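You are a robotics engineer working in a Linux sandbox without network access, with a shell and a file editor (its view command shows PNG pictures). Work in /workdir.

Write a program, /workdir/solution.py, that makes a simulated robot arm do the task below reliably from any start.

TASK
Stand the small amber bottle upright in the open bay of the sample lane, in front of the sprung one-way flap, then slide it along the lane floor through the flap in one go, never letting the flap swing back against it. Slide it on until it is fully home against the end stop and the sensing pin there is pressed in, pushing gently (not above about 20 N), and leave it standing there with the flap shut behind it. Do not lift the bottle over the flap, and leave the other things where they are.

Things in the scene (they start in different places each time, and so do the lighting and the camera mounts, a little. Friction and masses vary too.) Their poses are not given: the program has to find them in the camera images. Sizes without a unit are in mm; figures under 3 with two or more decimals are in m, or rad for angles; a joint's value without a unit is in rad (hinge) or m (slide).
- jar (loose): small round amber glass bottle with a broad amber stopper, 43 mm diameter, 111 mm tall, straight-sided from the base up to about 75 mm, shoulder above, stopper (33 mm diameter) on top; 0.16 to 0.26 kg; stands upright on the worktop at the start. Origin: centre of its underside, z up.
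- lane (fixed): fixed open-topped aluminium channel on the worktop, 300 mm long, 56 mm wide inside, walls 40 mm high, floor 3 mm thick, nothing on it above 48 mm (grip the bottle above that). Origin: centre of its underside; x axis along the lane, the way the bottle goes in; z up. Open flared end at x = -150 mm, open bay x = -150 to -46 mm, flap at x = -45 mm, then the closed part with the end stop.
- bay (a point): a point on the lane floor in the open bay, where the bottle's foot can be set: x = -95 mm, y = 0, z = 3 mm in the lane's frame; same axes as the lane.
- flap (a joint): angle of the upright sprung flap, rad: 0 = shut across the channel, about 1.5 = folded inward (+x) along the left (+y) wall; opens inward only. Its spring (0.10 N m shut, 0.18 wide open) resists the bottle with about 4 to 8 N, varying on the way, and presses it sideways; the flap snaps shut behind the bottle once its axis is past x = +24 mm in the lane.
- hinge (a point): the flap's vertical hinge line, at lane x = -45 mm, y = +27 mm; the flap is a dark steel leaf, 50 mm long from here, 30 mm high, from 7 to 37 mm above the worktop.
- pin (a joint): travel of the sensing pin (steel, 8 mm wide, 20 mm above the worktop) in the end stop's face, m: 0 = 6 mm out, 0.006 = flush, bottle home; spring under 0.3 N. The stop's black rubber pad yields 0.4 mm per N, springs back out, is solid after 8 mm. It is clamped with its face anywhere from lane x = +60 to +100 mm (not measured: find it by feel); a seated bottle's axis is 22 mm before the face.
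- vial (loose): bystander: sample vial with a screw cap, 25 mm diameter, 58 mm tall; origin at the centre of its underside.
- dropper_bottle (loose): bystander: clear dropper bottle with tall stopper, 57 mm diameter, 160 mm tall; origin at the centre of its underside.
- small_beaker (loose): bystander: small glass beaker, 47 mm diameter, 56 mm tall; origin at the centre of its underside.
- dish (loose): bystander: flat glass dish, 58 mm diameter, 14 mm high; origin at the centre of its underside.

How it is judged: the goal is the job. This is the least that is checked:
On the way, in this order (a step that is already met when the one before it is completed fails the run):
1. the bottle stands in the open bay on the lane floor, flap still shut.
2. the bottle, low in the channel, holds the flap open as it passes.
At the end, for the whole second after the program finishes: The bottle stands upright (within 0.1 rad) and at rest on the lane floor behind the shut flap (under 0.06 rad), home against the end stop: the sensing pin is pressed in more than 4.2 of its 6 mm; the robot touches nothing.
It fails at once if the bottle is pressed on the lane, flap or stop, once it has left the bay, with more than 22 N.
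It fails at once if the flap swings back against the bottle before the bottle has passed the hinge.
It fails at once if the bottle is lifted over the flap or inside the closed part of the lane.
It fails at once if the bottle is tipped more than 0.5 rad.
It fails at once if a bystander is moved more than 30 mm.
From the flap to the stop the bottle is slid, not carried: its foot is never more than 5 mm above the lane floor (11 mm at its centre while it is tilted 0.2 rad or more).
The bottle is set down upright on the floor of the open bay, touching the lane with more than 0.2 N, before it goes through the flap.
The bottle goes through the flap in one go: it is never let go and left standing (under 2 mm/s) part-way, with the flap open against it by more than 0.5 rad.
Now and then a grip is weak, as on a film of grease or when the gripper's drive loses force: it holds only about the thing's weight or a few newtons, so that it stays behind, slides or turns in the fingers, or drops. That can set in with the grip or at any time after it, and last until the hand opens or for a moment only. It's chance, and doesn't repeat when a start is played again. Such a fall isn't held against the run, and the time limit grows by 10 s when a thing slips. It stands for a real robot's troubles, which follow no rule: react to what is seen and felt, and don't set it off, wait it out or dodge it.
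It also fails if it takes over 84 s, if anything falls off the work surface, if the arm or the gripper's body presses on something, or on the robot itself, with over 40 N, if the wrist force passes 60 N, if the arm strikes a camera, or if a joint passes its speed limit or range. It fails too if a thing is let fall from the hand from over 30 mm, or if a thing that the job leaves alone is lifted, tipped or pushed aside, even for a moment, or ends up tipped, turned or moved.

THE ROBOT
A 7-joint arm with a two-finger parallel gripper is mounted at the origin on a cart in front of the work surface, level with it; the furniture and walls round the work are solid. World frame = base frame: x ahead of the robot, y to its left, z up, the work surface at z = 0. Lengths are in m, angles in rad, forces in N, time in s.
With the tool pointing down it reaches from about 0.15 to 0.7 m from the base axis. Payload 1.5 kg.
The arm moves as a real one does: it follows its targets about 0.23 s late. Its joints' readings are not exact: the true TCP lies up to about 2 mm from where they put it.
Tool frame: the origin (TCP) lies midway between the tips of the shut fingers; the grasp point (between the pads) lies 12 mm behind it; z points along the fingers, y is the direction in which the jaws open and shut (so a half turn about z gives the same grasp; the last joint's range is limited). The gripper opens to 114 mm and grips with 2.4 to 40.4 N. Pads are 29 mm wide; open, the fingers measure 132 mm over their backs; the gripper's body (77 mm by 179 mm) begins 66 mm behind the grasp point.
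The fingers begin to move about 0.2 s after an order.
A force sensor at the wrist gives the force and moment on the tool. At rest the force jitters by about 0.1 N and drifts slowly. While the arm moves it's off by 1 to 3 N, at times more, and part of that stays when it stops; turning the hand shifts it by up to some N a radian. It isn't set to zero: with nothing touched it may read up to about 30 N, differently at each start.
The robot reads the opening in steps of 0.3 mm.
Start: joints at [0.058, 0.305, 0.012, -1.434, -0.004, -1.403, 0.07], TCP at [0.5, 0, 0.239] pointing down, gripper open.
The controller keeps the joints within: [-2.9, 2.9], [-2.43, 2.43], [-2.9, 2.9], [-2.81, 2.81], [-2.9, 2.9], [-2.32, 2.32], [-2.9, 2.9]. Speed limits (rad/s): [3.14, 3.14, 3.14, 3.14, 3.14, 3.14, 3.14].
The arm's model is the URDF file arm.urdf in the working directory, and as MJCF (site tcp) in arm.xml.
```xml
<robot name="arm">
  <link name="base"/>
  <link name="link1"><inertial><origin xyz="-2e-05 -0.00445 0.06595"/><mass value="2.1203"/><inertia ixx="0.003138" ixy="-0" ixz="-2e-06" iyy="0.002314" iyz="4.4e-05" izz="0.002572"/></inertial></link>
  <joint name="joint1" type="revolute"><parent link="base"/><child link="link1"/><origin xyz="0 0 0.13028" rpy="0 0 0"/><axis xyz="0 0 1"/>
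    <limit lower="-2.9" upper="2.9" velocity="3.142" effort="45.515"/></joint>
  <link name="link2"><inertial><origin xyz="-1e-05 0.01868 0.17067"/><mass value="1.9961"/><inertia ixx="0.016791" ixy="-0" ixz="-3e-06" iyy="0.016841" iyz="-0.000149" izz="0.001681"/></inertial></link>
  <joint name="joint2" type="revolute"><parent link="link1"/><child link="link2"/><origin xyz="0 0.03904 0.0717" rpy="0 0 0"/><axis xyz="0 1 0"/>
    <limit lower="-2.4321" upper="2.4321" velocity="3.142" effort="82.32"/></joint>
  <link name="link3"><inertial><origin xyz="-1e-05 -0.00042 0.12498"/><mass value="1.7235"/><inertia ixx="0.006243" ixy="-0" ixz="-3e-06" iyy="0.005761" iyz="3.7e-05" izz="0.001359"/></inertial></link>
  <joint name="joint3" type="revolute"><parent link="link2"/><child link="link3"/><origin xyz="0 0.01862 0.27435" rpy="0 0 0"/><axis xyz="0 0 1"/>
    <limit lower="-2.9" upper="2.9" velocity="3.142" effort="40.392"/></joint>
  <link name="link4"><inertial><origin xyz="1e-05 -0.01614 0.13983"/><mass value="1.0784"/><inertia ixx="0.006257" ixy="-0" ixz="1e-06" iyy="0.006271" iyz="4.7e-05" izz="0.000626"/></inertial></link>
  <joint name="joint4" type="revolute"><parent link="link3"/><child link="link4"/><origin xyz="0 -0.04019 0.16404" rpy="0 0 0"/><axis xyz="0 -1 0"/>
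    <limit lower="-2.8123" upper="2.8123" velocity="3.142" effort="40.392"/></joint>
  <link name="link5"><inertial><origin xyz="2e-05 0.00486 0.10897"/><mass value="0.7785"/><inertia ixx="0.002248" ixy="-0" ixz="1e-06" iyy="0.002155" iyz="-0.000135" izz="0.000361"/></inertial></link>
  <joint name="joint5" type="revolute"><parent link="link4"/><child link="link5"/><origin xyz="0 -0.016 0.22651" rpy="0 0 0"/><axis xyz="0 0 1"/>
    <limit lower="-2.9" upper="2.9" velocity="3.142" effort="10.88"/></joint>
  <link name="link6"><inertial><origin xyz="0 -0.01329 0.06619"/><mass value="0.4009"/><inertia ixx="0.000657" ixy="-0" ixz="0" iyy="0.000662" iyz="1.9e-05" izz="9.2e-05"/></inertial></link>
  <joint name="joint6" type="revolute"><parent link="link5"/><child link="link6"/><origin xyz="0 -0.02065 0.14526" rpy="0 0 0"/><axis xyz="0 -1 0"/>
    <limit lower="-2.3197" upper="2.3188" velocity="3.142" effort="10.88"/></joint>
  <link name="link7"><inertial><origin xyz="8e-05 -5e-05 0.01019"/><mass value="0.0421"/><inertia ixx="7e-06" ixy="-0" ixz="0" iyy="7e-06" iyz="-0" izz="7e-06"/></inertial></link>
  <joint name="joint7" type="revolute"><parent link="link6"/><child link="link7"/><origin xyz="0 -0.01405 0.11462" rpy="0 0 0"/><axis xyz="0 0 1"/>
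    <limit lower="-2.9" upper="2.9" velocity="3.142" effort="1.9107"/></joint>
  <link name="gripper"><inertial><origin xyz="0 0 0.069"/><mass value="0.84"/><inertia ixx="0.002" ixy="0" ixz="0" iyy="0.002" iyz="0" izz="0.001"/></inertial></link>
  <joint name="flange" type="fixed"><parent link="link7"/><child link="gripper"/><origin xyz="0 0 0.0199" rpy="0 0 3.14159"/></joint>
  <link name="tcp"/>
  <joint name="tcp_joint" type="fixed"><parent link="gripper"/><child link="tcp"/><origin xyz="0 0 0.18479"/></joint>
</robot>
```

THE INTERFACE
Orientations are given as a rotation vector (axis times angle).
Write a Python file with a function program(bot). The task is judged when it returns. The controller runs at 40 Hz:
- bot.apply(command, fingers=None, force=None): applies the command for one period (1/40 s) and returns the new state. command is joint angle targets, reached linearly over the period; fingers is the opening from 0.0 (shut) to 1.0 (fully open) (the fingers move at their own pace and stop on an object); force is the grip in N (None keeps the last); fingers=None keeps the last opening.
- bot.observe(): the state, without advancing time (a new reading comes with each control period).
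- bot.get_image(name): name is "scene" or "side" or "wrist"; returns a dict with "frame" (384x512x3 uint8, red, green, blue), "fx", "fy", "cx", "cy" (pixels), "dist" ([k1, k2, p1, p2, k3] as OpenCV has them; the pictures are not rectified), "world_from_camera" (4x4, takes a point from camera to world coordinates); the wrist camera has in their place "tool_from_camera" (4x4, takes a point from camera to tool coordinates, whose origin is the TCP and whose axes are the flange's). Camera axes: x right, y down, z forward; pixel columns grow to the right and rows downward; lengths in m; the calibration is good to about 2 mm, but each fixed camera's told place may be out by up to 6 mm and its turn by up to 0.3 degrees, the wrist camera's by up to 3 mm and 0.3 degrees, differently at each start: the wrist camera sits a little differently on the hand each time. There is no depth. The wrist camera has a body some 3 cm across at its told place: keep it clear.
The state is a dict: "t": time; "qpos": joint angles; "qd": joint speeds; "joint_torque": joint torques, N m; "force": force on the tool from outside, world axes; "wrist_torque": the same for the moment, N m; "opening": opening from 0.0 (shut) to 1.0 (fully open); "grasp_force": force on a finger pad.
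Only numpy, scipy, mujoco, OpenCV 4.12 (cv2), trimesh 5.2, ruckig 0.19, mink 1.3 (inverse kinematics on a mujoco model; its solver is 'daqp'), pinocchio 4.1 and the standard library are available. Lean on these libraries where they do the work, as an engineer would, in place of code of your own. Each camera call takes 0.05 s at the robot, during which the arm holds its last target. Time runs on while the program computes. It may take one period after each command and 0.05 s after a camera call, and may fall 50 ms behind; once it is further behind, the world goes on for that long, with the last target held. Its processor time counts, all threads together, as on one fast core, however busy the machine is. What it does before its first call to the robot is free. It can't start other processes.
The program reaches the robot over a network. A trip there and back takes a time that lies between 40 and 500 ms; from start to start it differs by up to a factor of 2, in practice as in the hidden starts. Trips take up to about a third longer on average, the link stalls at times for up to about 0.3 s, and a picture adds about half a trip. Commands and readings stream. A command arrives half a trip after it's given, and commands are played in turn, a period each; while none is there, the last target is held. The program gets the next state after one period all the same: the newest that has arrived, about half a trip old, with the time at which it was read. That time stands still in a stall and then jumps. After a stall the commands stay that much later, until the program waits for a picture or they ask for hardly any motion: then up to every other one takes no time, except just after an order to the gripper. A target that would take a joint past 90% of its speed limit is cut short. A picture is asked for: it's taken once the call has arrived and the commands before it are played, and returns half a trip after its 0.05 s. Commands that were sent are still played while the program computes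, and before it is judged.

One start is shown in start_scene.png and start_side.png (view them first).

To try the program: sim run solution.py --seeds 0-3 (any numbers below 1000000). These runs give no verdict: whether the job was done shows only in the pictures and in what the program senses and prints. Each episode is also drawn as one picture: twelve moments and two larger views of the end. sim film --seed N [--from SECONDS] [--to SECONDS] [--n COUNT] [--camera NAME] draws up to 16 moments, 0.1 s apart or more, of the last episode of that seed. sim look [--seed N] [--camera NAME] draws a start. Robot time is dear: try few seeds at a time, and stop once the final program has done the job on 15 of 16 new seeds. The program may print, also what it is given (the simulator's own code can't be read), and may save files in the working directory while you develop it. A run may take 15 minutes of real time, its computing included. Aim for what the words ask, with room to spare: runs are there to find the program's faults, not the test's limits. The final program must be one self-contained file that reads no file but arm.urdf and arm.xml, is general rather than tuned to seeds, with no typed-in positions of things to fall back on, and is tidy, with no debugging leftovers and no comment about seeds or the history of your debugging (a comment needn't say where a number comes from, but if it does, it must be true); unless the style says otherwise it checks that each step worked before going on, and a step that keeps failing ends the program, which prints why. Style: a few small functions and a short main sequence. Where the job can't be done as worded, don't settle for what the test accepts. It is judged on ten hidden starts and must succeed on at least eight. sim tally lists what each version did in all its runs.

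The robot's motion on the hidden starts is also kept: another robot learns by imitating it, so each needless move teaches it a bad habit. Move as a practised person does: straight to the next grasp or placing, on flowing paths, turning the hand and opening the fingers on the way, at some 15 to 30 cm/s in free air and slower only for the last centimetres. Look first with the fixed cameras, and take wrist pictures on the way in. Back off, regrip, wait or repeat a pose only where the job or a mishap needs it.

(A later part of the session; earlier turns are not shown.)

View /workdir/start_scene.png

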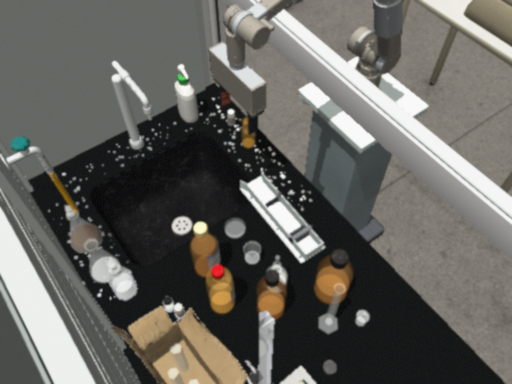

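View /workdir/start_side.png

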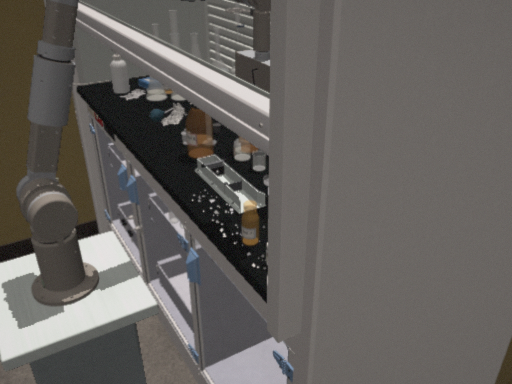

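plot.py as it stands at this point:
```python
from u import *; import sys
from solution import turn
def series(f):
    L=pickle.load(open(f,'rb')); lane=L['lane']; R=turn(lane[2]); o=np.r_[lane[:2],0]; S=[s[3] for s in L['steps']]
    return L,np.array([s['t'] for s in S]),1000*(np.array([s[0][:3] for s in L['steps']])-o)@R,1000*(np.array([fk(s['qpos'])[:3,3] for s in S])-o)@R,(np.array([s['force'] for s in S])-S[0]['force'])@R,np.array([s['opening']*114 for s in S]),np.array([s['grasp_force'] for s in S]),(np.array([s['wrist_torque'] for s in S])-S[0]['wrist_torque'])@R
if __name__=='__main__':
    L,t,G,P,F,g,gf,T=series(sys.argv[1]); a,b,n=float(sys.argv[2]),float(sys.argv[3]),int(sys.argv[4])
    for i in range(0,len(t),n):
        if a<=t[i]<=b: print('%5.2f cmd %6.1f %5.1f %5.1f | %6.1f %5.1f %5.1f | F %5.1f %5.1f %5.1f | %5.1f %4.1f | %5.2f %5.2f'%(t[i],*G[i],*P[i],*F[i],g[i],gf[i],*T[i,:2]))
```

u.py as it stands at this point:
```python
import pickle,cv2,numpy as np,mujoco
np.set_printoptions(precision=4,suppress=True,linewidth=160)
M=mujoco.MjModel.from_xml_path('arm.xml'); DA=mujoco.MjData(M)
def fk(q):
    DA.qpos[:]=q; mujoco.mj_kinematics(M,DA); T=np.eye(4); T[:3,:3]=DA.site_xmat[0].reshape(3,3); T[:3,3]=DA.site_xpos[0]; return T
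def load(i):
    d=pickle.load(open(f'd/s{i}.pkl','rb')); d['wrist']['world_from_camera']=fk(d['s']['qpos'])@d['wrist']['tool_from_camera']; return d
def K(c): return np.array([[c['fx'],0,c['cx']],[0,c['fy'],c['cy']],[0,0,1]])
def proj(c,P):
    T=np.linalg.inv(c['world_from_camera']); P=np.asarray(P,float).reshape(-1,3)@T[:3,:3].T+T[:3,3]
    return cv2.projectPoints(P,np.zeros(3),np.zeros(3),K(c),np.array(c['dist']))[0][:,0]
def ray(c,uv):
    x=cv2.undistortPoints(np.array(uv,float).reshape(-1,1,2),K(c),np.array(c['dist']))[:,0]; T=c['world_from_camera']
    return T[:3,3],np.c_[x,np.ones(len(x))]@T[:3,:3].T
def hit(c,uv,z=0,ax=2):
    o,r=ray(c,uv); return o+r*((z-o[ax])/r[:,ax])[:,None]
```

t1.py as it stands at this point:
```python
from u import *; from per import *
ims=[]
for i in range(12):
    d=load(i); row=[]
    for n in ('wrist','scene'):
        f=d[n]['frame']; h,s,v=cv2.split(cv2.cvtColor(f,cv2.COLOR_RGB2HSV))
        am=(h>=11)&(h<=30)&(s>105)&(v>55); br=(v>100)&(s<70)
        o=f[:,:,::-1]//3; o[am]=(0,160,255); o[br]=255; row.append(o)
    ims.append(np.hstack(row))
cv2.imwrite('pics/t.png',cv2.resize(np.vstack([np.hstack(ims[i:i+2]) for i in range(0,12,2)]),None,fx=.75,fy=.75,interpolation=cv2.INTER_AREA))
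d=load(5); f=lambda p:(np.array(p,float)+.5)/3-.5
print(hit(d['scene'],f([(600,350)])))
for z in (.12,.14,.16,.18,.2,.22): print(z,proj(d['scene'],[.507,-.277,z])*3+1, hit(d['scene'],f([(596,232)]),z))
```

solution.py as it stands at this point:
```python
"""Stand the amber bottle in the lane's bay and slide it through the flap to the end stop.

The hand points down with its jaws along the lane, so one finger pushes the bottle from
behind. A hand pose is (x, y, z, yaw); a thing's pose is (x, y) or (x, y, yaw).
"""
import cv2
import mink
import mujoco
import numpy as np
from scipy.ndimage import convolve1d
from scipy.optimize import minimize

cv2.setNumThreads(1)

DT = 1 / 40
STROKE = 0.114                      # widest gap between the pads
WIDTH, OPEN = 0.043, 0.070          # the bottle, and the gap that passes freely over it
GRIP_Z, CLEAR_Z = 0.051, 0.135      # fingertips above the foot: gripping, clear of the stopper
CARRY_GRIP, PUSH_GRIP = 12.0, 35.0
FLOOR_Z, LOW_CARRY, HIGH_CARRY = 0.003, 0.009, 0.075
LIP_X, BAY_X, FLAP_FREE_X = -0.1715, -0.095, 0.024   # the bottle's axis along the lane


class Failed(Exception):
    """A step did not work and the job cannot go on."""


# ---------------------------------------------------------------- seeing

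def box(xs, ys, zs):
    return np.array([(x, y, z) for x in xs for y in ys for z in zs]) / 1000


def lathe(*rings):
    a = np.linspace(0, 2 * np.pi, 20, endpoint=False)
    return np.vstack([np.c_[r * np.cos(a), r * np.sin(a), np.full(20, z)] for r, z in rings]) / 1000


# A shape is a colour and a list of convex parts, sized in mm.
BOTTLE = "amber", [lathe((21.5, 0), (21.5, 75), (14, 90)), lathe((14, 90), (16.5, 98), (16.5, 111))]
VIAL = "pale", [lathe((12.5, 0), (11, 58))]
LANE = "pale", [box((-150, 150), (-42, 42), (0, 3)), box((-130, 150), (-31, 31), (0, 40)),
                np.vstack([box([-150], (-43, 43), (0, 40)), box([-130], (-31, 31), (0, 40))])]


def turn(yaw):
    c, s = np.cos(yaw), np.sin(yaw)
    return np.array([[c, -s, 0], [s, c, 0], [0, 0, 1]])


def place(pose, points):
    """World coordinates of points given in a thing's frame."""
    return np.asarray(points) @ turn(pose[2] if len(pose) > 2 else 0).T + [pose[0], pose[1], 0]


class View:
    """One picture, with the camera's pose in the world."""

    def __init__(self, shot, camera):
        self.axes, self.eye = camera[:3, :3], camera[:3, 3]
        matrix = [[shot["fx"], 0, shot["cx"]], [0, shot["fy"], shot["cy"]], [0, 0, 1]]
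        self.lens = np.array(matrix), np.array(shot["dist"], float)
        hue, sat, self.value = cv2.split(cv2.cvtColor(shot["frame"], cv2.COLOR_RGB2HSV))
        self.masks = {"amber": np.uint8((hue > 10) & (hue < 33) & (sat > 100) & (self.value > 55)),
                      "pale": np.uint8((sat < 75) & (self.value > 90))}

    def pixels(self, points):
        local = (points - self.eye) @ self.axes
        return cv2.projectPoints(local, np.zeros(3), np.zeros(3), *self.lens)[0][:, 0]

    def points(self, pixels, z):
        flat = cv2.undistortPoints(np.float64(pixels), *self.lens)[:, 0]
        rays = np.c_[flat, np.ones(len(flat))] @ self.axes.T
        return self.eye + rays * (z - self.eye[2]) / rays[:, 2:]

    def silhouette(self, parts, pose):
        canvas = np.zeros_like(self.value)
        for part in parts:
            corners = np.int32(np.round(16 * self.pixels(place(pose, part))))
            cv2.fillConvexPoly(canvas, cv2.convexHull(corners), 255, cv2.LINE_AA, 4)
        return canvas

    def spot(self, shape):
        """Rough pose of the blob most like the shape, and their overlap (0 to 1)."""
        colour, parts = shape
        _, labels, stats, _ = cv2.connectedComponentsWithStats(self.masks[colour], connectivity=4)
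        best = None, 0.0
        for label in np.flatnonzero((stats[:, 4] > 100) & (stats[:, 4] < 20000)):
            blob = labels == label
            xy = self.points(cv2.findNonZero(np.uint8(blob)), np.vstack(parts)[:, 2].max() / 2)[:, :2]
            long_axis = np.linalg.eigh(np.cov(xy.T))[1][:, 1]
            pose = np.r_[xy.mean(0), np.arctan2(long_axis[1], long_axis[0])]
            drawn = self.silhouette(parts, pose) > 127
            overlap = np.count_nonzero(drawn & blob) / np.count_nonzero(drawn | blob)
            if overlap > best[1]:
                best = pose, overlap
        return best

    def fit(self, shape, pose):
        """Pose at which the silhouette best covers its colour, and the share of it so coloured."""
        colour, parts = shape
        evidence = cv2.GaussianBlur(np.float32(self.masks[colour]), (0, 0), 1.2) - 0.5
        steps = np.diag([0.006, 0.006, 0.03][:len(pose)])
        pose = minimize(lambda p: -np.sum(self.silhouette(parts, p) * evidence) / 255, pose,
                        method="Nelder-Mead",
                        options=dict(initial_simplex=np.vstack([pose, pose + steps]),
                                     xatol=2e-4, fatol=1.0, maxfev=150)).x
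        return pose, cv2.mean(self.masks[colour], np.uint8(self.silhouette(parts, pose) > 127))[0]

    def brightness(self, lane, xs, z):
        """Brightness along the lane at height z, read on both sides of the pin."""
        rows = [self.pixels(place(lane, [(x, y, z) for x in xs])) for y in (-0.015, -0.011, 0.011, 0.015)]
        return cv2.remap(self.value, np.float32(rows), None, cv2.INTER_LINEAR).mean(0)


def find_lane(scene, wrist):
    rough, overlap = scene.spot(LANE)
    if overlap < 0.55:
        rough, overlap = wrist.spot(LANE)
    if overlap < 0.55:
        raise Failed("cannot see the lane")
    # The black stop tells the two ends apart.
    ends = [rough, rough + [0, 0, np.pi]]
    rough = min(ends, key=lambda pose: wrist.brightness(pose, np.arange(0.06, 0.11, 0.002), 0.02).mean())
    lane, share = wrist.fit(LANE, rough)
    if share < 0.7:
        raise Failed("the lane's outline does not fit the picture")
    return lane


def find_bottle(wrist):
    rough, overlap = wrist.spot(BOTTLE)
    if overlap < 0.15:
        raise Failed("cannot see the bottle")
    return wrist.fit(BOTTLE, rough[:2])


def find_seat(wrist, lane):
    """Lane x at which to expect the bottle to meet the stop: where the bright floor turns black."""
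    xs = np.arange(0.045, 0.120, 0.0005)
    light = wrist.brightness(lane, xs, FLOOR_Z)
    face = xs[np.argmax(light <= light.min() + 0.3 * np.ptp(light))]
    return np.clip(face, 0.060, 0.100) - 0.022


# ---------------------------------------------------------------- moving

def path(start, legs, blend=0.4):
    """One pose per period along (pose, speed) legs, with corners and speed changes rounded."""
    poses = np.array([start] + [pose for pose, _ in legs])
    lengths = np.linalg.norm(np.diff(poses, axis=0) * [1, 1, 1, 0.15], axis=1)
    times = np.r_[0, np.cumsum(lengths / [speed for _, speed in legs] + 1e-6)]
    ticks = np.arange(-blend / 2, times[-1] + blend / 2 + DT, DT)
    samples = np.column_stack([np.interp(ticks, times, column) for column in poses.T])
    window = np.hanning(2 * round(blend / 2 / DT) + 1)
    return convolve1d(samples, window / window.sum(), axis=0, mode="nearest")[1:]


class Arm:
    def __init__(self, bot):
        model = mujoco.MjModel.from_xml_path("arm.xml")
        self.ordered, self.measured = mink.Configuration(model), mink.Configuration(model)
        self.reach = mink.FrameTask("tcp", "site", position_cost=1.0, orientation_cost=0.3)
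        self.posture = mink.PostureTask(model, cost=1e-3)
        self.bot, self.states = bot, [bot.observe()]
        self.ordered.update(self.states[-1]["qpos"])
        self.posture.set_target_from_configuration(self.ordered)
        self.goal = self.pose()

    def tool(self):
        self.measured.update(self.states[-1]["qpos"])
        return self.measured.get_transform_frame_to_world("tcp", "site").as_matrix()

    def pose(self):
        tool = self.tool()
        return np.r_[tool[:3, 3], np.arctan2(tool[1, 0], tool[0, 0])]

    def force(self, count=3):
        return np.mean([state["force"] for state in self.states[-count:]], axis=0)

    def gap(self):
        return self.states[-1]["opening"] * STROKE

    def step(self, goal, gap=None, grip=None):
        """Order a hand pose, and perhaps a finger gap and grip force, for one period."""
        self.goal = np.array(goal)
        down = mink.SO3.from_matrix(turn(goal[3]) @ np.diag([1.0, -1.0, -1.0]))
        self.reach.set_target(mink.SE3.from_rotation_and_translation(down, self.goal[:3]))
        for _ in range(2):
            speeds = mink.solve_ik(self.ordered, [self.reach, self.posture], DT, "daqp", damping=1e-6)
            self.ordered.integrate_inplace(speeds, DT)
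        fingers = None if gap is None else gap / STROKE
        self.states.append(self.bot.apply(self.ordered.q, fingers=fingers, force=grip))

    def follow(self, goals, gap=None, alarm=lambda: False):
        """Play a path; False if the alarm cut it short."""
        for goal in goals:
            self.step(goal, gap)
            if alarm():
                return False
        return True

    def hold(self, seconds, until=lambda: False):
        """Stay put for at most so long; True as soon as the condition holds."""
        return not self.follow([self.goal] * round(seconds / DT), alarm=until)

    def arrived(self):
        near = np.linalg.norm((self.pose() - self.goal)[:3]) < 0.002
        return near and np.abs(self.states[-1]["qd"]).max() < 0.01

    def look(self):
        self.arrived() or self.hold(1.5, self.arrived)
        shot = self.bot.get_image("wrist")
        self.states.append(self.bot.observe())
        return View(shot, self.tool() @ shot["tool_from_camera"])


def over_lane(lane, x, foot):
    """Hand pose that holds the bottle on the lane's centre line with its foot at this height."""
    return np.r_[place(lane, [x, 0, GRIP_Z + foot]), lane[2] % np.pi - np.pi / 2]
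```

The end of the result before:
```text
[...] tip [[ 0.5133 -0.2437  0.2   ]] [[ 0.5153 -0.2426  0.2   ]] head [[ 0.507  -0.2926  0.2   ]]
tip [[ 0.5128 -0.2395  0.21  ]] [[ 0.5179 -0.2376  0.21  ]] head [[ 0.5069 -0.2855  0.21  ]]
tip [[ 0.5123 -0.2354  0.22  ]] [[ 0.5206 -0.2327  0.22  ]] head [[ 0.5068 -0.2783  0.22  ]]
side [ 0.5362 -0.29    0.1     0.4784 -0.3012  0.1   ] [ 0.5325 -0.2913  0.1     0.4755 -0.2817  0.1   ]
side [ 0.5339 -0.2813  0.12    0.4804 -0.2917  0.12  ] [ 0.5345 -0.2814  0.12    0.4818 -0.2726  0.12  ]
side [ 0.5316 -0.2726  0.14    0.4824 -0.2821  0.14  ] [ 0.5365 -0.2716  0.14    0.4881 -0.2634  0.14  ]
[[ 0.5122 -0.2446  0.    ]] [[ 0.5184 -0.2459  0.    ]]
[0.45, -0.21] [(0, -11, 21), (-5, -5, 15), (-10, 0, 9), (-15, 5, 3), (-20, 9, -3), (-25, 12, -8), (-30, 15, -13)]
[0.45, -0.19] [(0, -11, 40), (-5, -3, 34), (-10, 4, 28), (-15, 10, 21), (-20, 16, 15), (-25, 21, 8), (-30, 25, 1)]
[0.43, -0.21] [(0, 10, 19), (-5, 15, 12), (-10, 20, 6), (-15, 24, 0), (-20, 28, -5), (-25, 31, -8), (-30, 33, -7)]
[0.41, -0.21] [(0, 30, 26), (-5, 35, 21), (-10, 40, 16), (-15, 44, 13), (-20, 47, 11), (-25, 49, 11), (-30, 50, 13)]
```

```bash
cd /workdir; python - <<'E'
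s=open('solution.py').read()
a=s.index('def find_seat'); b=s.index('# ---------------------------------------------------------------- moving')
s=s[:a]+'''def gap_to_stop(wrist, lane):
    """Seen distance from the bottle to the stop's face, which is where the bright floor turns black."""
    front = along(lane, find_bottle(wrist)[0]) + WIDTH / 2
    xs = front + np.arange(-0.012, 0.040, 0.0002)
    light = wrist.brightness(lane, xs, (0.018, 0.020, 0.022), FLOOR_Z)
    return xs[np.argmax(light <= (light.min() + light[:30].mean()) / 2)] - front


'''+s[b:]
s=s.replace('''    def brightness(self, lane, xs, z):
        """Brightness along the lane at height z, read on both sides of the pin."""
        rows = [self.pixels(place(lane, [(x, y, z) for x in xs])) for y in (-0.015, -0.011, 0.011, 0.015)]''','''    def brightness(self, lane, xs, ys, z):
        """Brightness at each x of the lane, averaged over the ys."""
        rows = [self.pixels(place(lane, [(x, y, z) for x in xs])) for y in ys]''')
s=s.replace('''    ends = [rough, rough + [0, 0, np.pi]]
    rough = min(ends, key=lambda pose: wrist.brightness(pose, np.arange(0.06, 0.11, 0.002), 0.02).mean())''','''    stop = np.arange(0.06, 0.11, 0.002), (-0.013, 0.013), 0.02
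    rough = min(rough, rough + [0, 0, np.pi], key=lambda pose: wrist.brightness(pose, *stop).mean())''')
s=s.replace('''class View:''','''def along(lane, point):
    """Lane x of a world point."""
    return (point[:2] - lane[:2]) @ turn(lane[2])[:2, 0]


class View:''')
s=s.replace("0.003, 0.009, 0.075","0.003, 0.012, 0.075").replace("self.value > 90","self.value > 85")
a=s.index('    def arrived'); b=s.index('        shot = self.bot.get_image("wrist")')
s=s[:a]+'''    def arrived(self):
        return np.linalg.norm((self.pose() - self.goal)[:3]) < 0.004 and self.speed() < 0.004

    def look(self):
        """A wrist picture, taken once the hand is at rest."""
        self.hold(1.5, self.arrived)
'''+s[b:]
s=s.replace('''    def force(self''','''    def speed(self):
        self.measured.update(self.states[-1]["qpos"])
        joint_speeds = np.mean([state["qd"] for state in self.states[-3:]], axis=0)
        return np.linalg.norm(self.measured.get_frame_jacobian("tcp", "site")[:3] @ joint_speeds)

    def force(self''')
s=s.replace('''def over_lane(''','''# ---------------------------------------------------------------- the job

def over_lane(''')
s+='''

def gripping(arm):
    """Both pads press on the bottle's straight sides."""
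    return abs(arm.gap() - WIDTH) < 0.0025 and arm.states[-1]["grasp_force"] > CARRY_GRIP / 2


def release(arm):
    arm.step(arm.goal, gap=OPEN)
    if not arm.hold(2.0, lambda: arm.gap() > WIDTH + 0.006):
        raise Failed("the fingers do not open")


def grasp(arm, wrist, yaw=None, ground=0.0):
    """Grip the standing bottle low on its body."""
    for _ in range(TRIES):
        xy, share = find_bottle(wrist)
        # Turning with the arm keeps the hand's wide body away from what stands behind the bottle.
        heading = 0.7 * np.arctan2(xy[1], xy[0]) if yaw is None else yaw
        legs = []
        if np.linalg.norm(arm.goal[:2] - xy) > 0.012:
            if arm.goal[2] < CLEAR_Z:
                legs.append(([*arm.goal[:2], CLEAR_Z, arm.goal[3]], 0.15))
            legs.append(([*xy, CLEAR_Z, heading], 0.25))
        if share > 0.6:
            arm.follow(path(arm.goal, legs + [([*xy, ground + GRIP_Z, heading], 0.14)]), gap=OPEN)
            arm.step(arm.goal, gap=0.0, grip=CARRY_GRIP)
            if arm.hold(2.0, lambda: gripping(arm)):
                return
            release(arm)
        elif legs:  # partly hidden: look again from above it
            arm.follow(path(arm.goal, legs), gap=OPEN)
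        wrist = arm.look()
    raise Failed("cannot get a grip on an upright bottle")


def route(start, lane, vial):
    """Path to the bay. Where there is room it stays low, so that a slip cannot topple the
    bottle, and goes in by the open end; otherwise it goes over the vial and the walls."""
    landing = [(over_lane(lane, BAY_X, FLOOR_Z - 0.0005), 0.012)]
    if vial is not None:
        entry = over_lane(lane, LIP_X - 0.012, LOW_CARRY)
        run_in = [(entry, 0.18), (over_lane(lane, LIP_X + 0.012, LOW_CARRY), 0.04),
                  (over_lane(lane, BAY_X, FLOOR_Z + 0.003), 0.10)]
        ahead = (entry - start)[:2] / np.linalg.norm((entry - start)[:2])
        aside = np.array([ahead[1], -ahead[0]])
        beside = vial + 0.055 * np.sign(aside @ vial) * aside
        detour = [([*beside + d * ahead, GRIP_Z + LOW_CARRY, start[3]], 0.18) for d in (-0.025, 0.025)]
        flare = place(lane, box([-150], (-43, 43), [0]))[:, :2]
        for way in ([], detour):
            goals = path(start, [(start + [0, 0, LOW_CARRY, 0], 0.04)] + way + run_in + landing)
            if cdist(goals[:, :2], [vial]).min() > 0.046 and cdist(goals[:, :2], flare).min() > 0.029:
                return goals
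    return path(start, [(start + [0, 0, HIGH_CARRY, 0], 0.15), (over_lane(lane, BAY_X, HIGH_CARRY), 0.2),
                        (over_lane(lane, BAY_X, FLOOR_Z + 0.005), 0.06)] + landing)


def load(arm, lane, hanging):
    """Push on the bottle beyond its own weight: against the way in, and upward."""
    force = (arm.force() - hanging) @ turn(lane[2])
    return -force[0], force[2]


def carry(arm, lane, vial):
    """Take the bottle to the bay. If it slips or snags before the lane, stand it down: False."""
    start, rest = arm.goal, arm.force()

    def trouble():
        snagged = np.linalg.norm((arm.force(6) - rest)[:2]) > 6
        return (snagged or not gripping(arm)) and along(lane, arm.pose()) < LIP_X + 0.02

    goals = route(start, lane, vial)
    if arm.follow(goals, alarm=trouble):
        return True
    here = arm.pose()
    here[:3] -= max(0.0, along(lane, here) - LIP_X + 0.008) * turn(lane[2])[:, 0]
    arm.follow(path(arm.goal, [(here, 0.25), ([*here[:2], GRIP_Z + 0.001, here[3]], 0.05)], blend=0.2))
    arm.hold(1.0, arm.arrived)
    return False


def touch_down(arm, lane, hanging):
    """Ease the hand down or up until the bottle rests lightly on the floor."""
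    arm.hold(1.0, arm.arrived)
    for _ in range(round(3 / DT)):
        _, up = load(arm, lane, hanging)
        if not gripping(arm) or 1 < up < 6:
            return gripping(arm)
        arm.step(arm.goal + [0, 0, np.sign(up - 2) * 0.0015 * DT, 0])
    return False


def slide(arm, lane, hanging):
    """Push on without a pause until the stop is felt (True), then ease off. A grip that
    fails is not given up until the flap is shut behind the bottle (False)."""
    x, floor = along(lane, arm.goal), arm.goal[2] - GRIP_Z
    foot, speed = floor, 0.0
    arm.step(arm.goal, gap=0.0, grip=PUSH_GRIP)
    while True:
        at, (back, up) = along(lane, arm.pose()), load(arm, lane, hanging)
        through = at - max(0.0, arm.gap() - WIDTH) / 2 > FLAP_FREE_X + 0.006
        home = through and back > 5.5 and arm.speed() < 0.008
        stuck = back > 16 or x > 0.135
        if home or stuck or (through and not gripping(arm)):
            break
        speed += np.clip((0.05 if x < 0.040 else 0.02) - speed, -0.15 * DT, 0.15 * DT)
        x += speed * DT
        foot = np.clip(foot + 0.00015 * (up - 2) * DT, floor - 0.001, floor + 0.002)
        arm.step(over_lane(lane, x, foot))
    # Arm and rubber pad are both sprung: unload them, or letting go flings the bottle back.
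    arm.follow(path(arm.goal, [(over_lane(lane, at + 0.002, foot), 0.08)], blend=0.2))
    arm.hold(1.5, lambda: load(arm, lane, hanging)[0] < 2.5 and arm.speed() < 0.004)
    if stuck and not home:
        raise Failed(f"no end stop felt: {back:.0f} N against the bottle at lane x = {at:.3f} m")
    return home


def do_job(arm):
    shot = arm.bot.get_image("scene")
    scene, wrist = View(shot, shot["world_from_camera"]), arm.look()
    lane = find_lane(scene, wrist)
    vial, overlap = wrist.spot(VIAL)
    vial = vial[:2] if overlap > 0.65 else None

    for _ in range(TRIES):
        grasp(arm, wrist)
        if carry(arm, lane, vial):
            break
        print("the bottle slipped on the way: gripping it again")
        release(arm)
        wrist = arm.look()
    else:
        raise Failed("the bottle keeps slipping on the way to the bay")
    hanging = arm.force(12)
    print(touch_down(arm, lane, hanging))
    print(slide(arm, lane, hanging))
    release(arm)
    arm.follow(path(arm.goal, [([*arm.goal[:2], CLEAR_Z, arm.goal[3]], 0.18)]))
    print(gap_to_stop(arm.look(), lane))


def program(bot):
    try:
        do_job(Arm(bot))
    except Failed as reason:
        print("stopped:", reason)
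'''
s=s.replace("DT = 1 / 40\n","DT = 1 / 40\nTRIES = 3\n").replace("import minimize\n","import minimize\nfrom scipy.spatial.distance import cdist\n")
open('solution.py','w').write(s)
E
cat > go.sh <<'E'
cat solution.py wrap.py $EXTRA > dev.py
for s in "$@"; do sim run dev.py --seeds $s | grep -v '^1 run\|printed:' | sed 's/(forces smoothed.*limit)//'; cp d/last.pkl d/e$s.pkl; done
E
bash go.sh 11; python plot.py d/e11.pkl 2.5 24 4
```

```text
seed 11: ran (16.87 s)
  peaks : {'wrist_N': 14.01, 'joint_speed': 0.13}
    True
    True
    0.0012000000000000344
seed 11 drawn, picture: /workdir/pics/film_15_11.png
 2.54 cmd -355.5 -70.2  51.3 | -356.0 -70.5 108.5 | F  -0.5   0.4   0.9 |  69.9  0.0 |  0.02 -0.01
 2.64 cmd -355.5 -70.2  51.0 | -358.4 -70.2  94.8 | F  -0.1   0.3   0.4 |  69.9  0.0 |  0.01 -0.00
 2.74 cmd -355.5 -70.2  51.0 | -359.3 -70.1  81.1 | F  -0.2   0.3  -0.1 |  69.9  0.0 |  0.01 -0.01
 2.85 cmd -355.5 -70.2  51.0 | -359.4 -69.9  68.1 | F  -0.4   0.2   0.4 |  69.9  0.0 |  0.01 -0.01
 2.95 cmd -355.5 -70.2  51.0 | -358.2 -69.9  59.7 | F  -0.1   0.3   0.2 |  69.9  0.0 | -0.00 -0.01
 3.05 cmd -355.5 -70.2  51.0 | -357.2 -70.0  55.2 | F   0.0   0.3   0.0 |  69.9  0.0 |  0.01 -0.02
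 3.15 cmd -355.5 -70.2  51.0 | -356.8 -70.2  53.0 | F  -0.0   0.4   0.1 |  69.9  0.0 |  0.00 -0.01
 3.24 cmd -355.5 -70.2  51.0 | -356.6 -70.2  52.1 | F  -0.3   0.3   0.0 |  62.9  0.0 |  0.01 -0.01
 3.35 cmd -355.5 -70.2  51.0 | -356.4 -70.2  51.5 | F  -0.2   0.4  -0.1 |  51.4  0.0 |  0.01 -0.01
 3.43 cmd -355.5 -70.2  51.0 | -355.5 -70.3  51.4 | F   0.7  -0.1   0.2 |  42.2 10.5 | -0.02 -0.07
 3.54 cmd -355.5 -70.2  51.1 | -355.3 -70.6  51.3 | F  -0.5   0.4   1.6 |  41.8 12.0 |  0.02  0.05
 3.65 cmd -355.5 -70.2  52.2 | -355.3 -70.5  51.3 | F  -0.3   0.3   1.5 |  41.8 12.0 |  0.01  0.05
 3.73 cmd -355.5 -70.2  55.1 | -355.3 -70.6  51.3 | F  -0.1   0.4   1.3 |  41.8 12.0 |  0.01  0.04
 3.84 cmd -355.1 -70.3  58.9 | -355.3 -70.6  51.3 | F  -0.1   0.1   1.3 |  41.8 12.0 |  0.01  0.02
 3.92 cmd -350.3 -71.3  61.8 | -355.3 -70.6  51.3 | F  -0.1   0.3   1.4 |  41.8 12.0 |  0.01  0.01
 4.04 cmd -337.5 -73.9  62.9 | -355.3 -70.4  51.3 | F  -0.2  -0.1   1.4 |  41.8 12.0 | -0.05  0.05
 4.12 cmd -320.3 -77.5  63.0 | -355.3 -69.7  51.4 | F  -0.7  -0.3   1.3 |  41.8 12.0 | -0.19  0.11
 4.25 cmd -302.7 -81.1  63.0 | -354.8 -65.5  51.9 | F   0.1   0.8  -2.7 |  41.8 12.0 |  0.02  0.02
 4.34 cmd -285.0 -84.8  63.0 | -352.3 -65.7  54.6 | F  -0.4   0.3  -2.2 |  41.8 12.0 |  0.02  0.03
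 4.45 cmd -267.4 -88.2  63.0 | -344.9 -71.9  58.8 | F  -0.6  -0.2  -1.1 |  41.8 12.0 | -0.06  0.07
 4.55 cmd -250.0 -89.0  63.0 | -332.2 -74.1  60.9 | F  -0.6   1.0  -1.8 |  41.8 12.0 |  0.03  0.03
 4.64 cmd -233.1 -85.1  63.0 | -317.5 -77.2  62.0 | F  -0.0   0.7  -1.6 |  41.8 12.0 |  0.03  0.00
 4.74 cmd -217.0 -78.1  63.0 | -300.7 -81.2  63.8 | F   0.4   1.1  -2.2 |  41.8 12.0 |  0.01 -0.01
 4.84 cmd -204.7 -67.4  63.0 | -283.5 -85.3  65.3 | F  -0.4  -0.0  -1.5 |  41.8 12.0 |  0.01 -0.00
 4.95 cmd -197.7 -52.2  63.0 | -264.5 -88.2  65.7 | F  -0.5  -1.1  -2.1 |  41.8 12.0 | -0.02 -0.02
 5.04 cmd -192.9 -35.0  63.0 | -248.7 -87.4  65.6 | F  -0.8   0.5  -1.4 |  41.8 12.0 |  0.02 -0.01
 5.14 cmd -188.3 -18.0  63.0 | -231.6 -85.2  64.7 | F   0.5  -0.3  -1.4 |  41.8 12.0 | -0.08 -0.03
 5.23 cmd -183.8  -5.3  63.0 | -217.1 -78.0  64.1 | F   0.5  -0.0  -1.7 |  41.8 12.0 | -0.03 -0.02
 5.35 cmd -179.6  -0.4  63.0 | -203.1 -63.6  63.7 | F   0.8   0.2  -1.5 |  41.5 12.0 |  0.01 -0.07
 5.45 cmd -175.6  -0.0  63.0 | -196.2 -49.0  63.9 | F   0.1  -0.1  -1.7 |  41.5 12.0 | -0.01 -0.02
 5.55 cmd -171.6  -0.0  63.0 | -190.4 -33.3  64.1 | F   0.6   0.1  -1.4 |  41.5 12.0 |  0.02 -0.01
 5.63 cmd -167.6   0.0  63.0 | -186.5 -20.0  64.2 | F   0.8   0.6  -2.2 |  41.5 12.0 |  0.02 -0.03
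 5.75 cmd -163.5  -0.0  63.0 | -181.6  -8.9  64.1 | F  -0.6   0.5  -1.4 |  41.5 12.0 |  0.02 -0.03
 5.83 cmd -157.9  -0.0  62.7 | -178.5  -4.6  63.8 | F  -0.6   0.4  -1.9 |  41.5 12.0 |  0.05 -0.01
 5.94 cmd -149.6  -0.0  62.1 | -174.7  -2.1  63.4 | F  -0.2  -0.1  -1.4 |  41.5 12.0 |  0.02 -0.02
 6.05 cmd -139.8  -0.0  61.2 | -170.9  -0.9  63.2 | F  -0.4   0.3  -1.9 |  41.5 12.0 |  0.01 -0.01
 6.14 cmd -129.8  -0.0  60.2 | -167.5  -0.3  63.2 | F  -0.2   0.2  -1.6 |  41.5 12.0 |  0.01 -0.00
 6.24 cmd -119.9   0.0  59.3 | -163.5   0.7  63.1 | F  -0.4   0.0  -1.7 |  41.5 12.0 |  0.02 -0.00
 6.35 cmd -109.9   0.0  58.4 | -158.2   0.7  63.1 | F  -1.1  -0.0  -2.1 |  41.5 12.0 |  0.01 -0.00
 6.45 cmd -101.0  -0.0  57.4 | -149.0   0.1  62.6 | F  -0.3   0.7  -1.9 |  41.5 12.0 |  0.01 -0.03
 6.54 cmd  -96.1   0.0  56.4 | -140.0  -0.0  61.7 | F  -0.1   0.4  -1.5 |  41.5 12.0 |  0.01 -0.00
 6.64 cmd  -95.0  -0.0  55.2 | -130.0  -0.1  60.6 | F   0.2   0.8  -1.3 |  41.5 12.0 |  0.01 -0.01
 6.74 cmd  -95.0   0.0  54.2 | -119.9  -0.1  59.5 | F   0.5   0.1  -1.4 |  41.5 12.0 |  0.02 -0.01
 6.83 cmd  -95.0   0.0  53.6 | -111.8  -0.1  58.6 | F   0.9  -0.0  -1.9 |  41.5 12.0 |  0.02 -0.01
 6.93 cmd  -95.0   0.0  53.5 | -101.9   0.2  57.4 | F  -0.1  -0.5  -1.5 |  41.5 12.0 |  0.01 -0.02
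 7.05 cmd  -95.0   0.0  53.5 |  -96.4  -0.9  56.2 | F   0.1  -0.1  -1.2 |  41.5 12.0 | -0.06  0.00
 7.15 cmd  -95.0   0.0  53.5 |  -95.6  -0.1  55.5 | F  -0.3   0.5   1.4 |  41.5 12.0 | -0.01 -0.01
 7.25 cmd  -94.9   0.0  53.5 |  -95.6  -0.2  55.5 | F  -0.2   0.5   3.8 |  41.5 12.0 |  0.00 -0.02
 7.34 cmd  -93.6   0.0  53.6 |  -95.5  -0.4  55.5 | F  -0.6   1.3   6.6 |  41.5 12.0 |  0.18  0.07
 7.45 cmd  -90.8   0.0  53.7 |  -95.6  -0.4  55.5 | F  -0.8   1.6   7.6 |  41.5 12.0 |  0.23  0.11
 7.54 cmd  -86.5   0.0  53.8 |  -95.6  -0.4  55.5 | F  -1.0   1.7   7.9 |  41.2 35.0 |  0.26  0.09
 7.63 cmd  -81.5  -0.0  53.9 |  -95.6  -0.4  55.5 | F  -1.1   1.8   8.0 |  41.2 35.0 |  0.26  0.13
 7.74 cmd  -76.5  -0.0  54.0 |  -95.6  -0.6  55.5 | F  -1.2   2.0   8.4 |  41.2 35.0 |  0.37  0.15
 7.84 cmd  -71.5   0.0  54.1 |  -95.4  -0.8  55.5 | F  -1.9   2.2   8.6 |  41.2 35.0 |  0.47  0.34
 7.94 cmd  -66.5  -0.0  54.2 |  -95.1  -1.0  55.6 | F  -2.7   3.1   8.9 |  41.2 35.0 |  0.54  0.64
 8.05 cmd  -61.5   0.0  54.4 |  -94.7  -1.2  55.7 | F  -4.3   3.4   9.1 |  41.2 35.0 |  0.66  0.94
 8.15 cmd  -56.5   0.0  54.5 |  -92.8  -1.6  55.7 | F  -5.3   2.1   8.4 |  41.2 35.1 |  0.50  1.17
 8.23 cmd  -51.5  -0.0  54.6 |  -87.0  -3.1  55.6 | F  -3.7   1.0   5.4 |  41.2 35.0 |  0.13  0.77
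 8.33 cmd  -46.5   0.0  54.7 |  -81.9  -3.5  55.6 | F  -3.9   0.5   4.6 |  41.2 35.0 |  0.03  0.78
 8.44 cmd  -41.5  -0.0  54.8 |  -74.9  -3.6  55.5 | F  -4.0   0.7   4.7 |  41.2 35.0 | -0.05  0.80
 8.54 cmd  -36.5  -0.0  54.8 |  -68.4  -3.2  55.5 | F  -4.3   0.2   4.9 |  41.2 35.0 | -0.08  0.86
 8.63 cmd  -31.5   0.0  54.9 |  -63.2  -2.9  55.5 | F  -3.5   0.4   4.7 |  41.2 35.0 | -0.10  1.04
 8.74 cmd  -26.5  -0.0  55.0 |  -61.0  -2.9  55.6 | F  -7.4   0.3   6.4 |  41.2 35.1 | -0.14  1.61
 8.85 cmd  -21.5   0.0  55.1 |  -57.7  -2.7  55.6 | F  -9.0   0.4   7.9 |  41.2 35.1 | -0.03  1.95
 8.95 cmd  -16.5   0.0  55.2 |  -54.9  -2.4  55.7 | F -10.4   1.3   8.6 |  41.2 35.1 |  0.08  2.28
 9.05 cmd  -11.5  -0.0  55.3 |  -51.7  -2.5  55.7 | F -11.1   1.3   9.2 |  41.2 35.1 |  0.13  2.47
 9.13 cmd   -6.5   0.0  55.4 |  -48.3  -2.8  55.7 | F -11.9   0.7   8.7 |  41.2 35.1 |  0.08  2.56
 9.25 cmd   -1.5   0.0  55.5 |  -42.8  -3.4  55.7 | F -11.6   0.4   7.4 |  41.2 35.1 | -0.05  2.50
 9.34 cmd    3.5  -0.0  55.5 |  -37.0  -4.1  55.7 | F  -9.6  -0.4   6.3 |  41.2 35.1 | -0.24  2.39
 9.44 cmd    8.5   0.0  55.5 |  -33.8  -4.0  55.8 | F -11.5  -0.1   7.3 |  41.2 35.1 | -0.19  2.70
 9.54 cmd   13.5   0.0  55.5 |  -30.0  -4.1  55.8 | F -12.2  -0.0   6.7 |  41.2 35.1 | -0.13  2.77
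 9.65 cmd   18.5  -0.0  55.5 |  -24.2  -4.0  55.8 | F -11.2  -0.4   7.0 |  41.2 35.1 | -0.11  2.61
 9.74 cmd   23.5   0.0  55.5 |  -18.5  -4.0  55.8 | F -10.3   0.6   6.4 |  41.2 35.1 | -0.12  2.41
 9.84 cmd   28.5  -0.0  55.5 |  -12.2  -3.9  55.7 | F  -9.9   0.3   6.3 |  41.2 35.1 | -0.11  2.20
 9.95 cmd   33.5  -0.0  55.5 |   -5.0  -3.8  55.7 | F  -8.7   0.4   5.9 |  41.2 35.1 | -0.14  1.92
10.05 cmd   38.5   0.0  55.5 |    1.3  -3.7  55.7 | F  -7.9  -0.2   5.2 |  41.2 35.1 | -0.16  1.78
10.14 cmd   43.3  -0.0  55.5 |    6.6  -3.6  55.7 | F  -7.0  -0.5   5.3 |  41.2 35.1 | -0.17  1.72
10.24 cmd   46.6  -0.0  55.5 |   13.0  -3.6  55.6 | F  -6.0  -0.8   4.4 |  41.2 35.0 | -0.20  1.43
10.35 cmd   48.7  -0.0  55.5 |   22.2  -3.5  55.6 | F  -2.9  -1.1   1.9 |  41.2 35.0 | -0.13  0.56
10.44 cmd   50.7  -0.0  55.5 |   30.8  -1.7  55.5 | F  -1.8   0.3   3.0 |  41.2 35.0 | -0.13  0.50
10.55 cmd   52.7   0.0  55.5 |   37.5  -0.6  55.5 | F  -2.4  -0.2   2.5 |  41.2 35.0 | -0.08  0.54
10.64 cmd   54.7   0.0  55.5 |   41.1  -0.4  55.5 | F  -2.9   0.4   3.3 |  41.2 35.0 | -0.05  0.60
10.75 cmd   56.7   0.0  55.5 |   45.0  -0.2  55.5 | F  -3.0   0.0   3.0 |  41.2 35.0 | -0.09  0.62
10.84 cmd   58.7   0.0  55.5 |   47.5  -0.2  55.5 | F  -2.9   0.1   2.7 |  41.2 35.0 | -0.08  0.67
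10.95 cmd   60.7   0.0  55.5 |   48.4  -0.2  55.6 | F  -5.3   0.1   4.5 |  41.2 35.0 | -0.06  1.11
11.03 cmd   60.8  -0.0  55.5 |   48.9  -0.2  55.6 | F  -6.5   0.3   5.3 |  41.2 35.0 | -0.00  1.37
11.14 cmd   55.2  -0.0  55.5 |   49.7  -0.2  55.6 | F  -7.8   0.7   6.0 |  41.2 35.1 |  0.02  1.71
11.24 cmd   50.8   0.0  55.5 |   50.2  -0.2  55.6 | F  -9.1   0.7   7.1 |  41.2 35.1 |  0.08  1.96
11.34 cmd   50.6  -0.0  55.5 |   50.8  -0.3  55.7 | F -10.0   0.7   8.2 |  41.2 35.1 |  0.11  2.21
11.45 cmd   50.6  -0.0  55.5 |   51.0  -0.3  55.7 | F -10.3   1.0   8.0 |  41.2 35.1 |  0.14  2.24
11.53 cmd   50.6  -0.0  55.5 |   51.0  -0.3  55.7 | F -10.0   1.1   8.1 |  41.2 35.1 |  0.18  2.21
11.65 cmd   50.6  -0.0  55.5 |   50.7  -0.5  55.6 | F  -8.1   1.9  10.7 |  41.2 35.1 |  0.36  1.71
11.73 cmd   50.6  -0.0  55.5 |   50.5  -0.5  55.6 | F  -7.3   1.9  10.3 |  41.2 35.1 |  0.34  1.54
11.85 cmd   50.6  -0.0  55.5 |   50.4  -0.4  55.5 | F  -6.8   1.9  10.3 |  41.2 35.1 |  0.31  1.41
11.93 cmd   50.6  -0.0  55.5 |   50.4  -0.4  55.5 | F  -6.5   1.8  10.1 |  41.2 35.1 |  0.30  1.38
12.04 cmd   50.6  -0.0  55.5 |   50.4  -0.4  55.5 | F  -6.4   1.7  10.1 |  41.2 35.1 |  0.30  1.37
12.14 cmd   50.6  -0.0  55.5 |   50.4  -0.4  55.5 | F  -6.4   1.6  10.2 |  41.2 35.1 |  0.28  1.36
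12.25 cmd   50.6  -0.0  55.5 |   50.4  -0.4  55.5 | F  -6.4   1.7  10.1 |  41.2 35.1 |  0.28  1.35
12.35 cmd   50.6  -0.0  55.5 |   50.4  -0.4  55.5 | F  -6.4   1.6  10.2 |  41.2 35.1 |  0.29  1.35
12.44 cmd   50.6  -0.0  55.5 |   50.4  -0.4  55.5 | F  -6.4   1.5  10.0 |  41.2 35.1 |  0.29  1.35
12.55 cmd   50.6  -0.0  55.5 |   50.4  -0.4  55.5 | F  -6.3   1.6  10.2 |  41.2 35.1 |  0.29  1.35
12.64 cmd   50.6  -0.0  55.5 |   50.4  -0.4  55.5 | F  -6.4   1.6  10.2 |  41.2 35.1 |  0.29  1.35
12.72 cmd   50.6  -0.0  55.5 |   50.4  -0.4  55.5 | F  -6.4   1.6  10.1 |  41.2 35.1 |  0.28  1.35
12.85 cmd   50.6  -0.0  55.5 |   50.4  -0.4  55.5 | F  -6.4   1.7  10.0 |  41.2 35.1 |  0.28  1.35
12.93 cmd   50.6  -0.0  55.5 |   50.4  -0.4  55.5 | F  -6.4   1.6  10.1 |  41.2 35.1 |  0.28  1.34
13.03 cmd   50.6  -0.0  55.5 |   50.4  -0.4  55.5 | F  -6.4   1.6  10.1 |  41.2 35.1 |  0.28  1.36
13.12 cmd   50.6  -0.0  55.5 |   50.4  -0.4  55.5 | F  -6.3   1.7  10.1 |  41.2 35.1 |  0.28  1.36
13.24 cmd   50.6  -0.0  55.5 |   50.4  -0.4  55.5 | F  -6.3   1.7  10.2 |  41.2 35.1 |  0.29  1.35
13.35 cmd   50.6  -0.0  55.5 |   52.2  -0.3  54.6 | F  -3.3   0.4   0.7 |  45.7  1.6 |  0.01  0.65
13.44 cmd   50.6  -0.0  55.5 |   55.9   0.6  54.3 | F  -1.2  -0.8   0.8 |  55.2  0.6 | -0.12  0.25
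13.55 cmd   50.6  -0.0  56.5 |   59.3   4.5  53.3 | F  -0.7  -0.1  -0.0 |  66.7  0.0 | -0.06  0.05
13.65 cmd   50.6  -0.0  63.3 |   60.5   6.0  53.2 | F   0.4   0.9  -0.1 |  69.6  0.0 |  0.07 -0.08
13.75 cmd   50.6  -0.0  78.1 |   59.3   5.3  53.7 | F  -0.2   0.4  -0.1 |  69.9  0.0 |  0.01 -0.01
13.84 cmd   50.6  -0.0  96.0 |   58.4   4.6  54.1 | F  -0.2   0.4  -0.2 |  69.9  0.0 | -0.01 -0.00
13.95 cmd   50.6  -0.0 113.8 |   57.2   3.5  55.3 | F   0.2   0.1  -0.3 |  69.9  0.0 |  0.00 -0.01
14.03 cmd   50.6  -0.0 128.0 |   55.1   3.0  57.9 | F   0.9   0.1  -0.2 |  69.9  0.0 | -0.04 -0.04
14.13 cmd   50.6  -0.0 134.2 |   50.2   4.1  66.5 | F  -0.8   1.1  -0.9 |  69.9  0.0 |  0.08  0.07
14.24 cmd   50.6  -0.0 135.0 |   50.5   0.3  81.9 | F   0.1  -0.1   0.1 |  69.9  0.0 | -0.01 -0.01
14.34 cmd   50.6  -0.0 135.0 |   50.0  -1.3  97.9 | F  -0.1   0.3  -0.4 |  69.9  0.0 | -0.03  0.03
14.45 cmd   50.6  -0.0 135.0 |   50.4  -1.1 114.0 | F   0.3   0.4   0.5 |  69.9  0.0 | -0.00 -0.01
14.55 cmd   50.6  -0.0 135.0 |   50.2  -1.1 124.6 | F  -0.8   0.2   0.5 |  69.9  0.0 | -0.00 -0.00
14.65 cmd   50.6  -0.0 135.0 |   50.1  -0.7 130.1 | F   0.2   0.5   0.6 |  69.9  0.0 | -0.00 -0.00
14.75 cmd   50.6  -0.0 135.0 |   50.3  -0.3 132.6 | F   0.3   0.3   0.2 |  69.9  0.0 |  0.02 -0.02
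14.83 cmd   50.6  -0.0 135.0 |   50.4  -0.1 133.6 | F   0.2   0.4   0.2 |  69.9  0.0 |  0.02 -0.02
14.94 cmd   50.6  -0.0 135.0 |   50.4  -0.0 134.2 | F   0.0   0.3   0.4 |  69.9  0.0 |  0.01 -0.00
```

```bash
cd /workdir; cat > end.py <<'E'
from u import *; import sys, solution as so
ims=[]
for sd in sys.argv[1:]:
    L=pickle.load(open(f'd/e{sd}.pkl','rb')); n,r,s=L['pics'][-1]
    o=cv2.resize(r['frame'][140:270,180:350,::-1],None,fx=4 if len(sys.argv)<8 else 2.8,fy=4 if len(sys.argv)<8 else 2.8,interpolation=cv2.INTER_CUBIC); cv2.putText(o,sd,(5,20),0,.7,(0,255,0),2); ims.append(o)
w=min(len(ims),3 if len(ims)<7 else 4)
while len(ims)%w: ims.append(0*ims[0])
cv2.imwrite('pics/t.png',np.vstack([np.hstack(ims[i:i+w]) for i in range(0,len(ims),w)]))
E
python end.py 11
```

View /workdir/pics/t.png

View /workdir/pics/film_15_11.png

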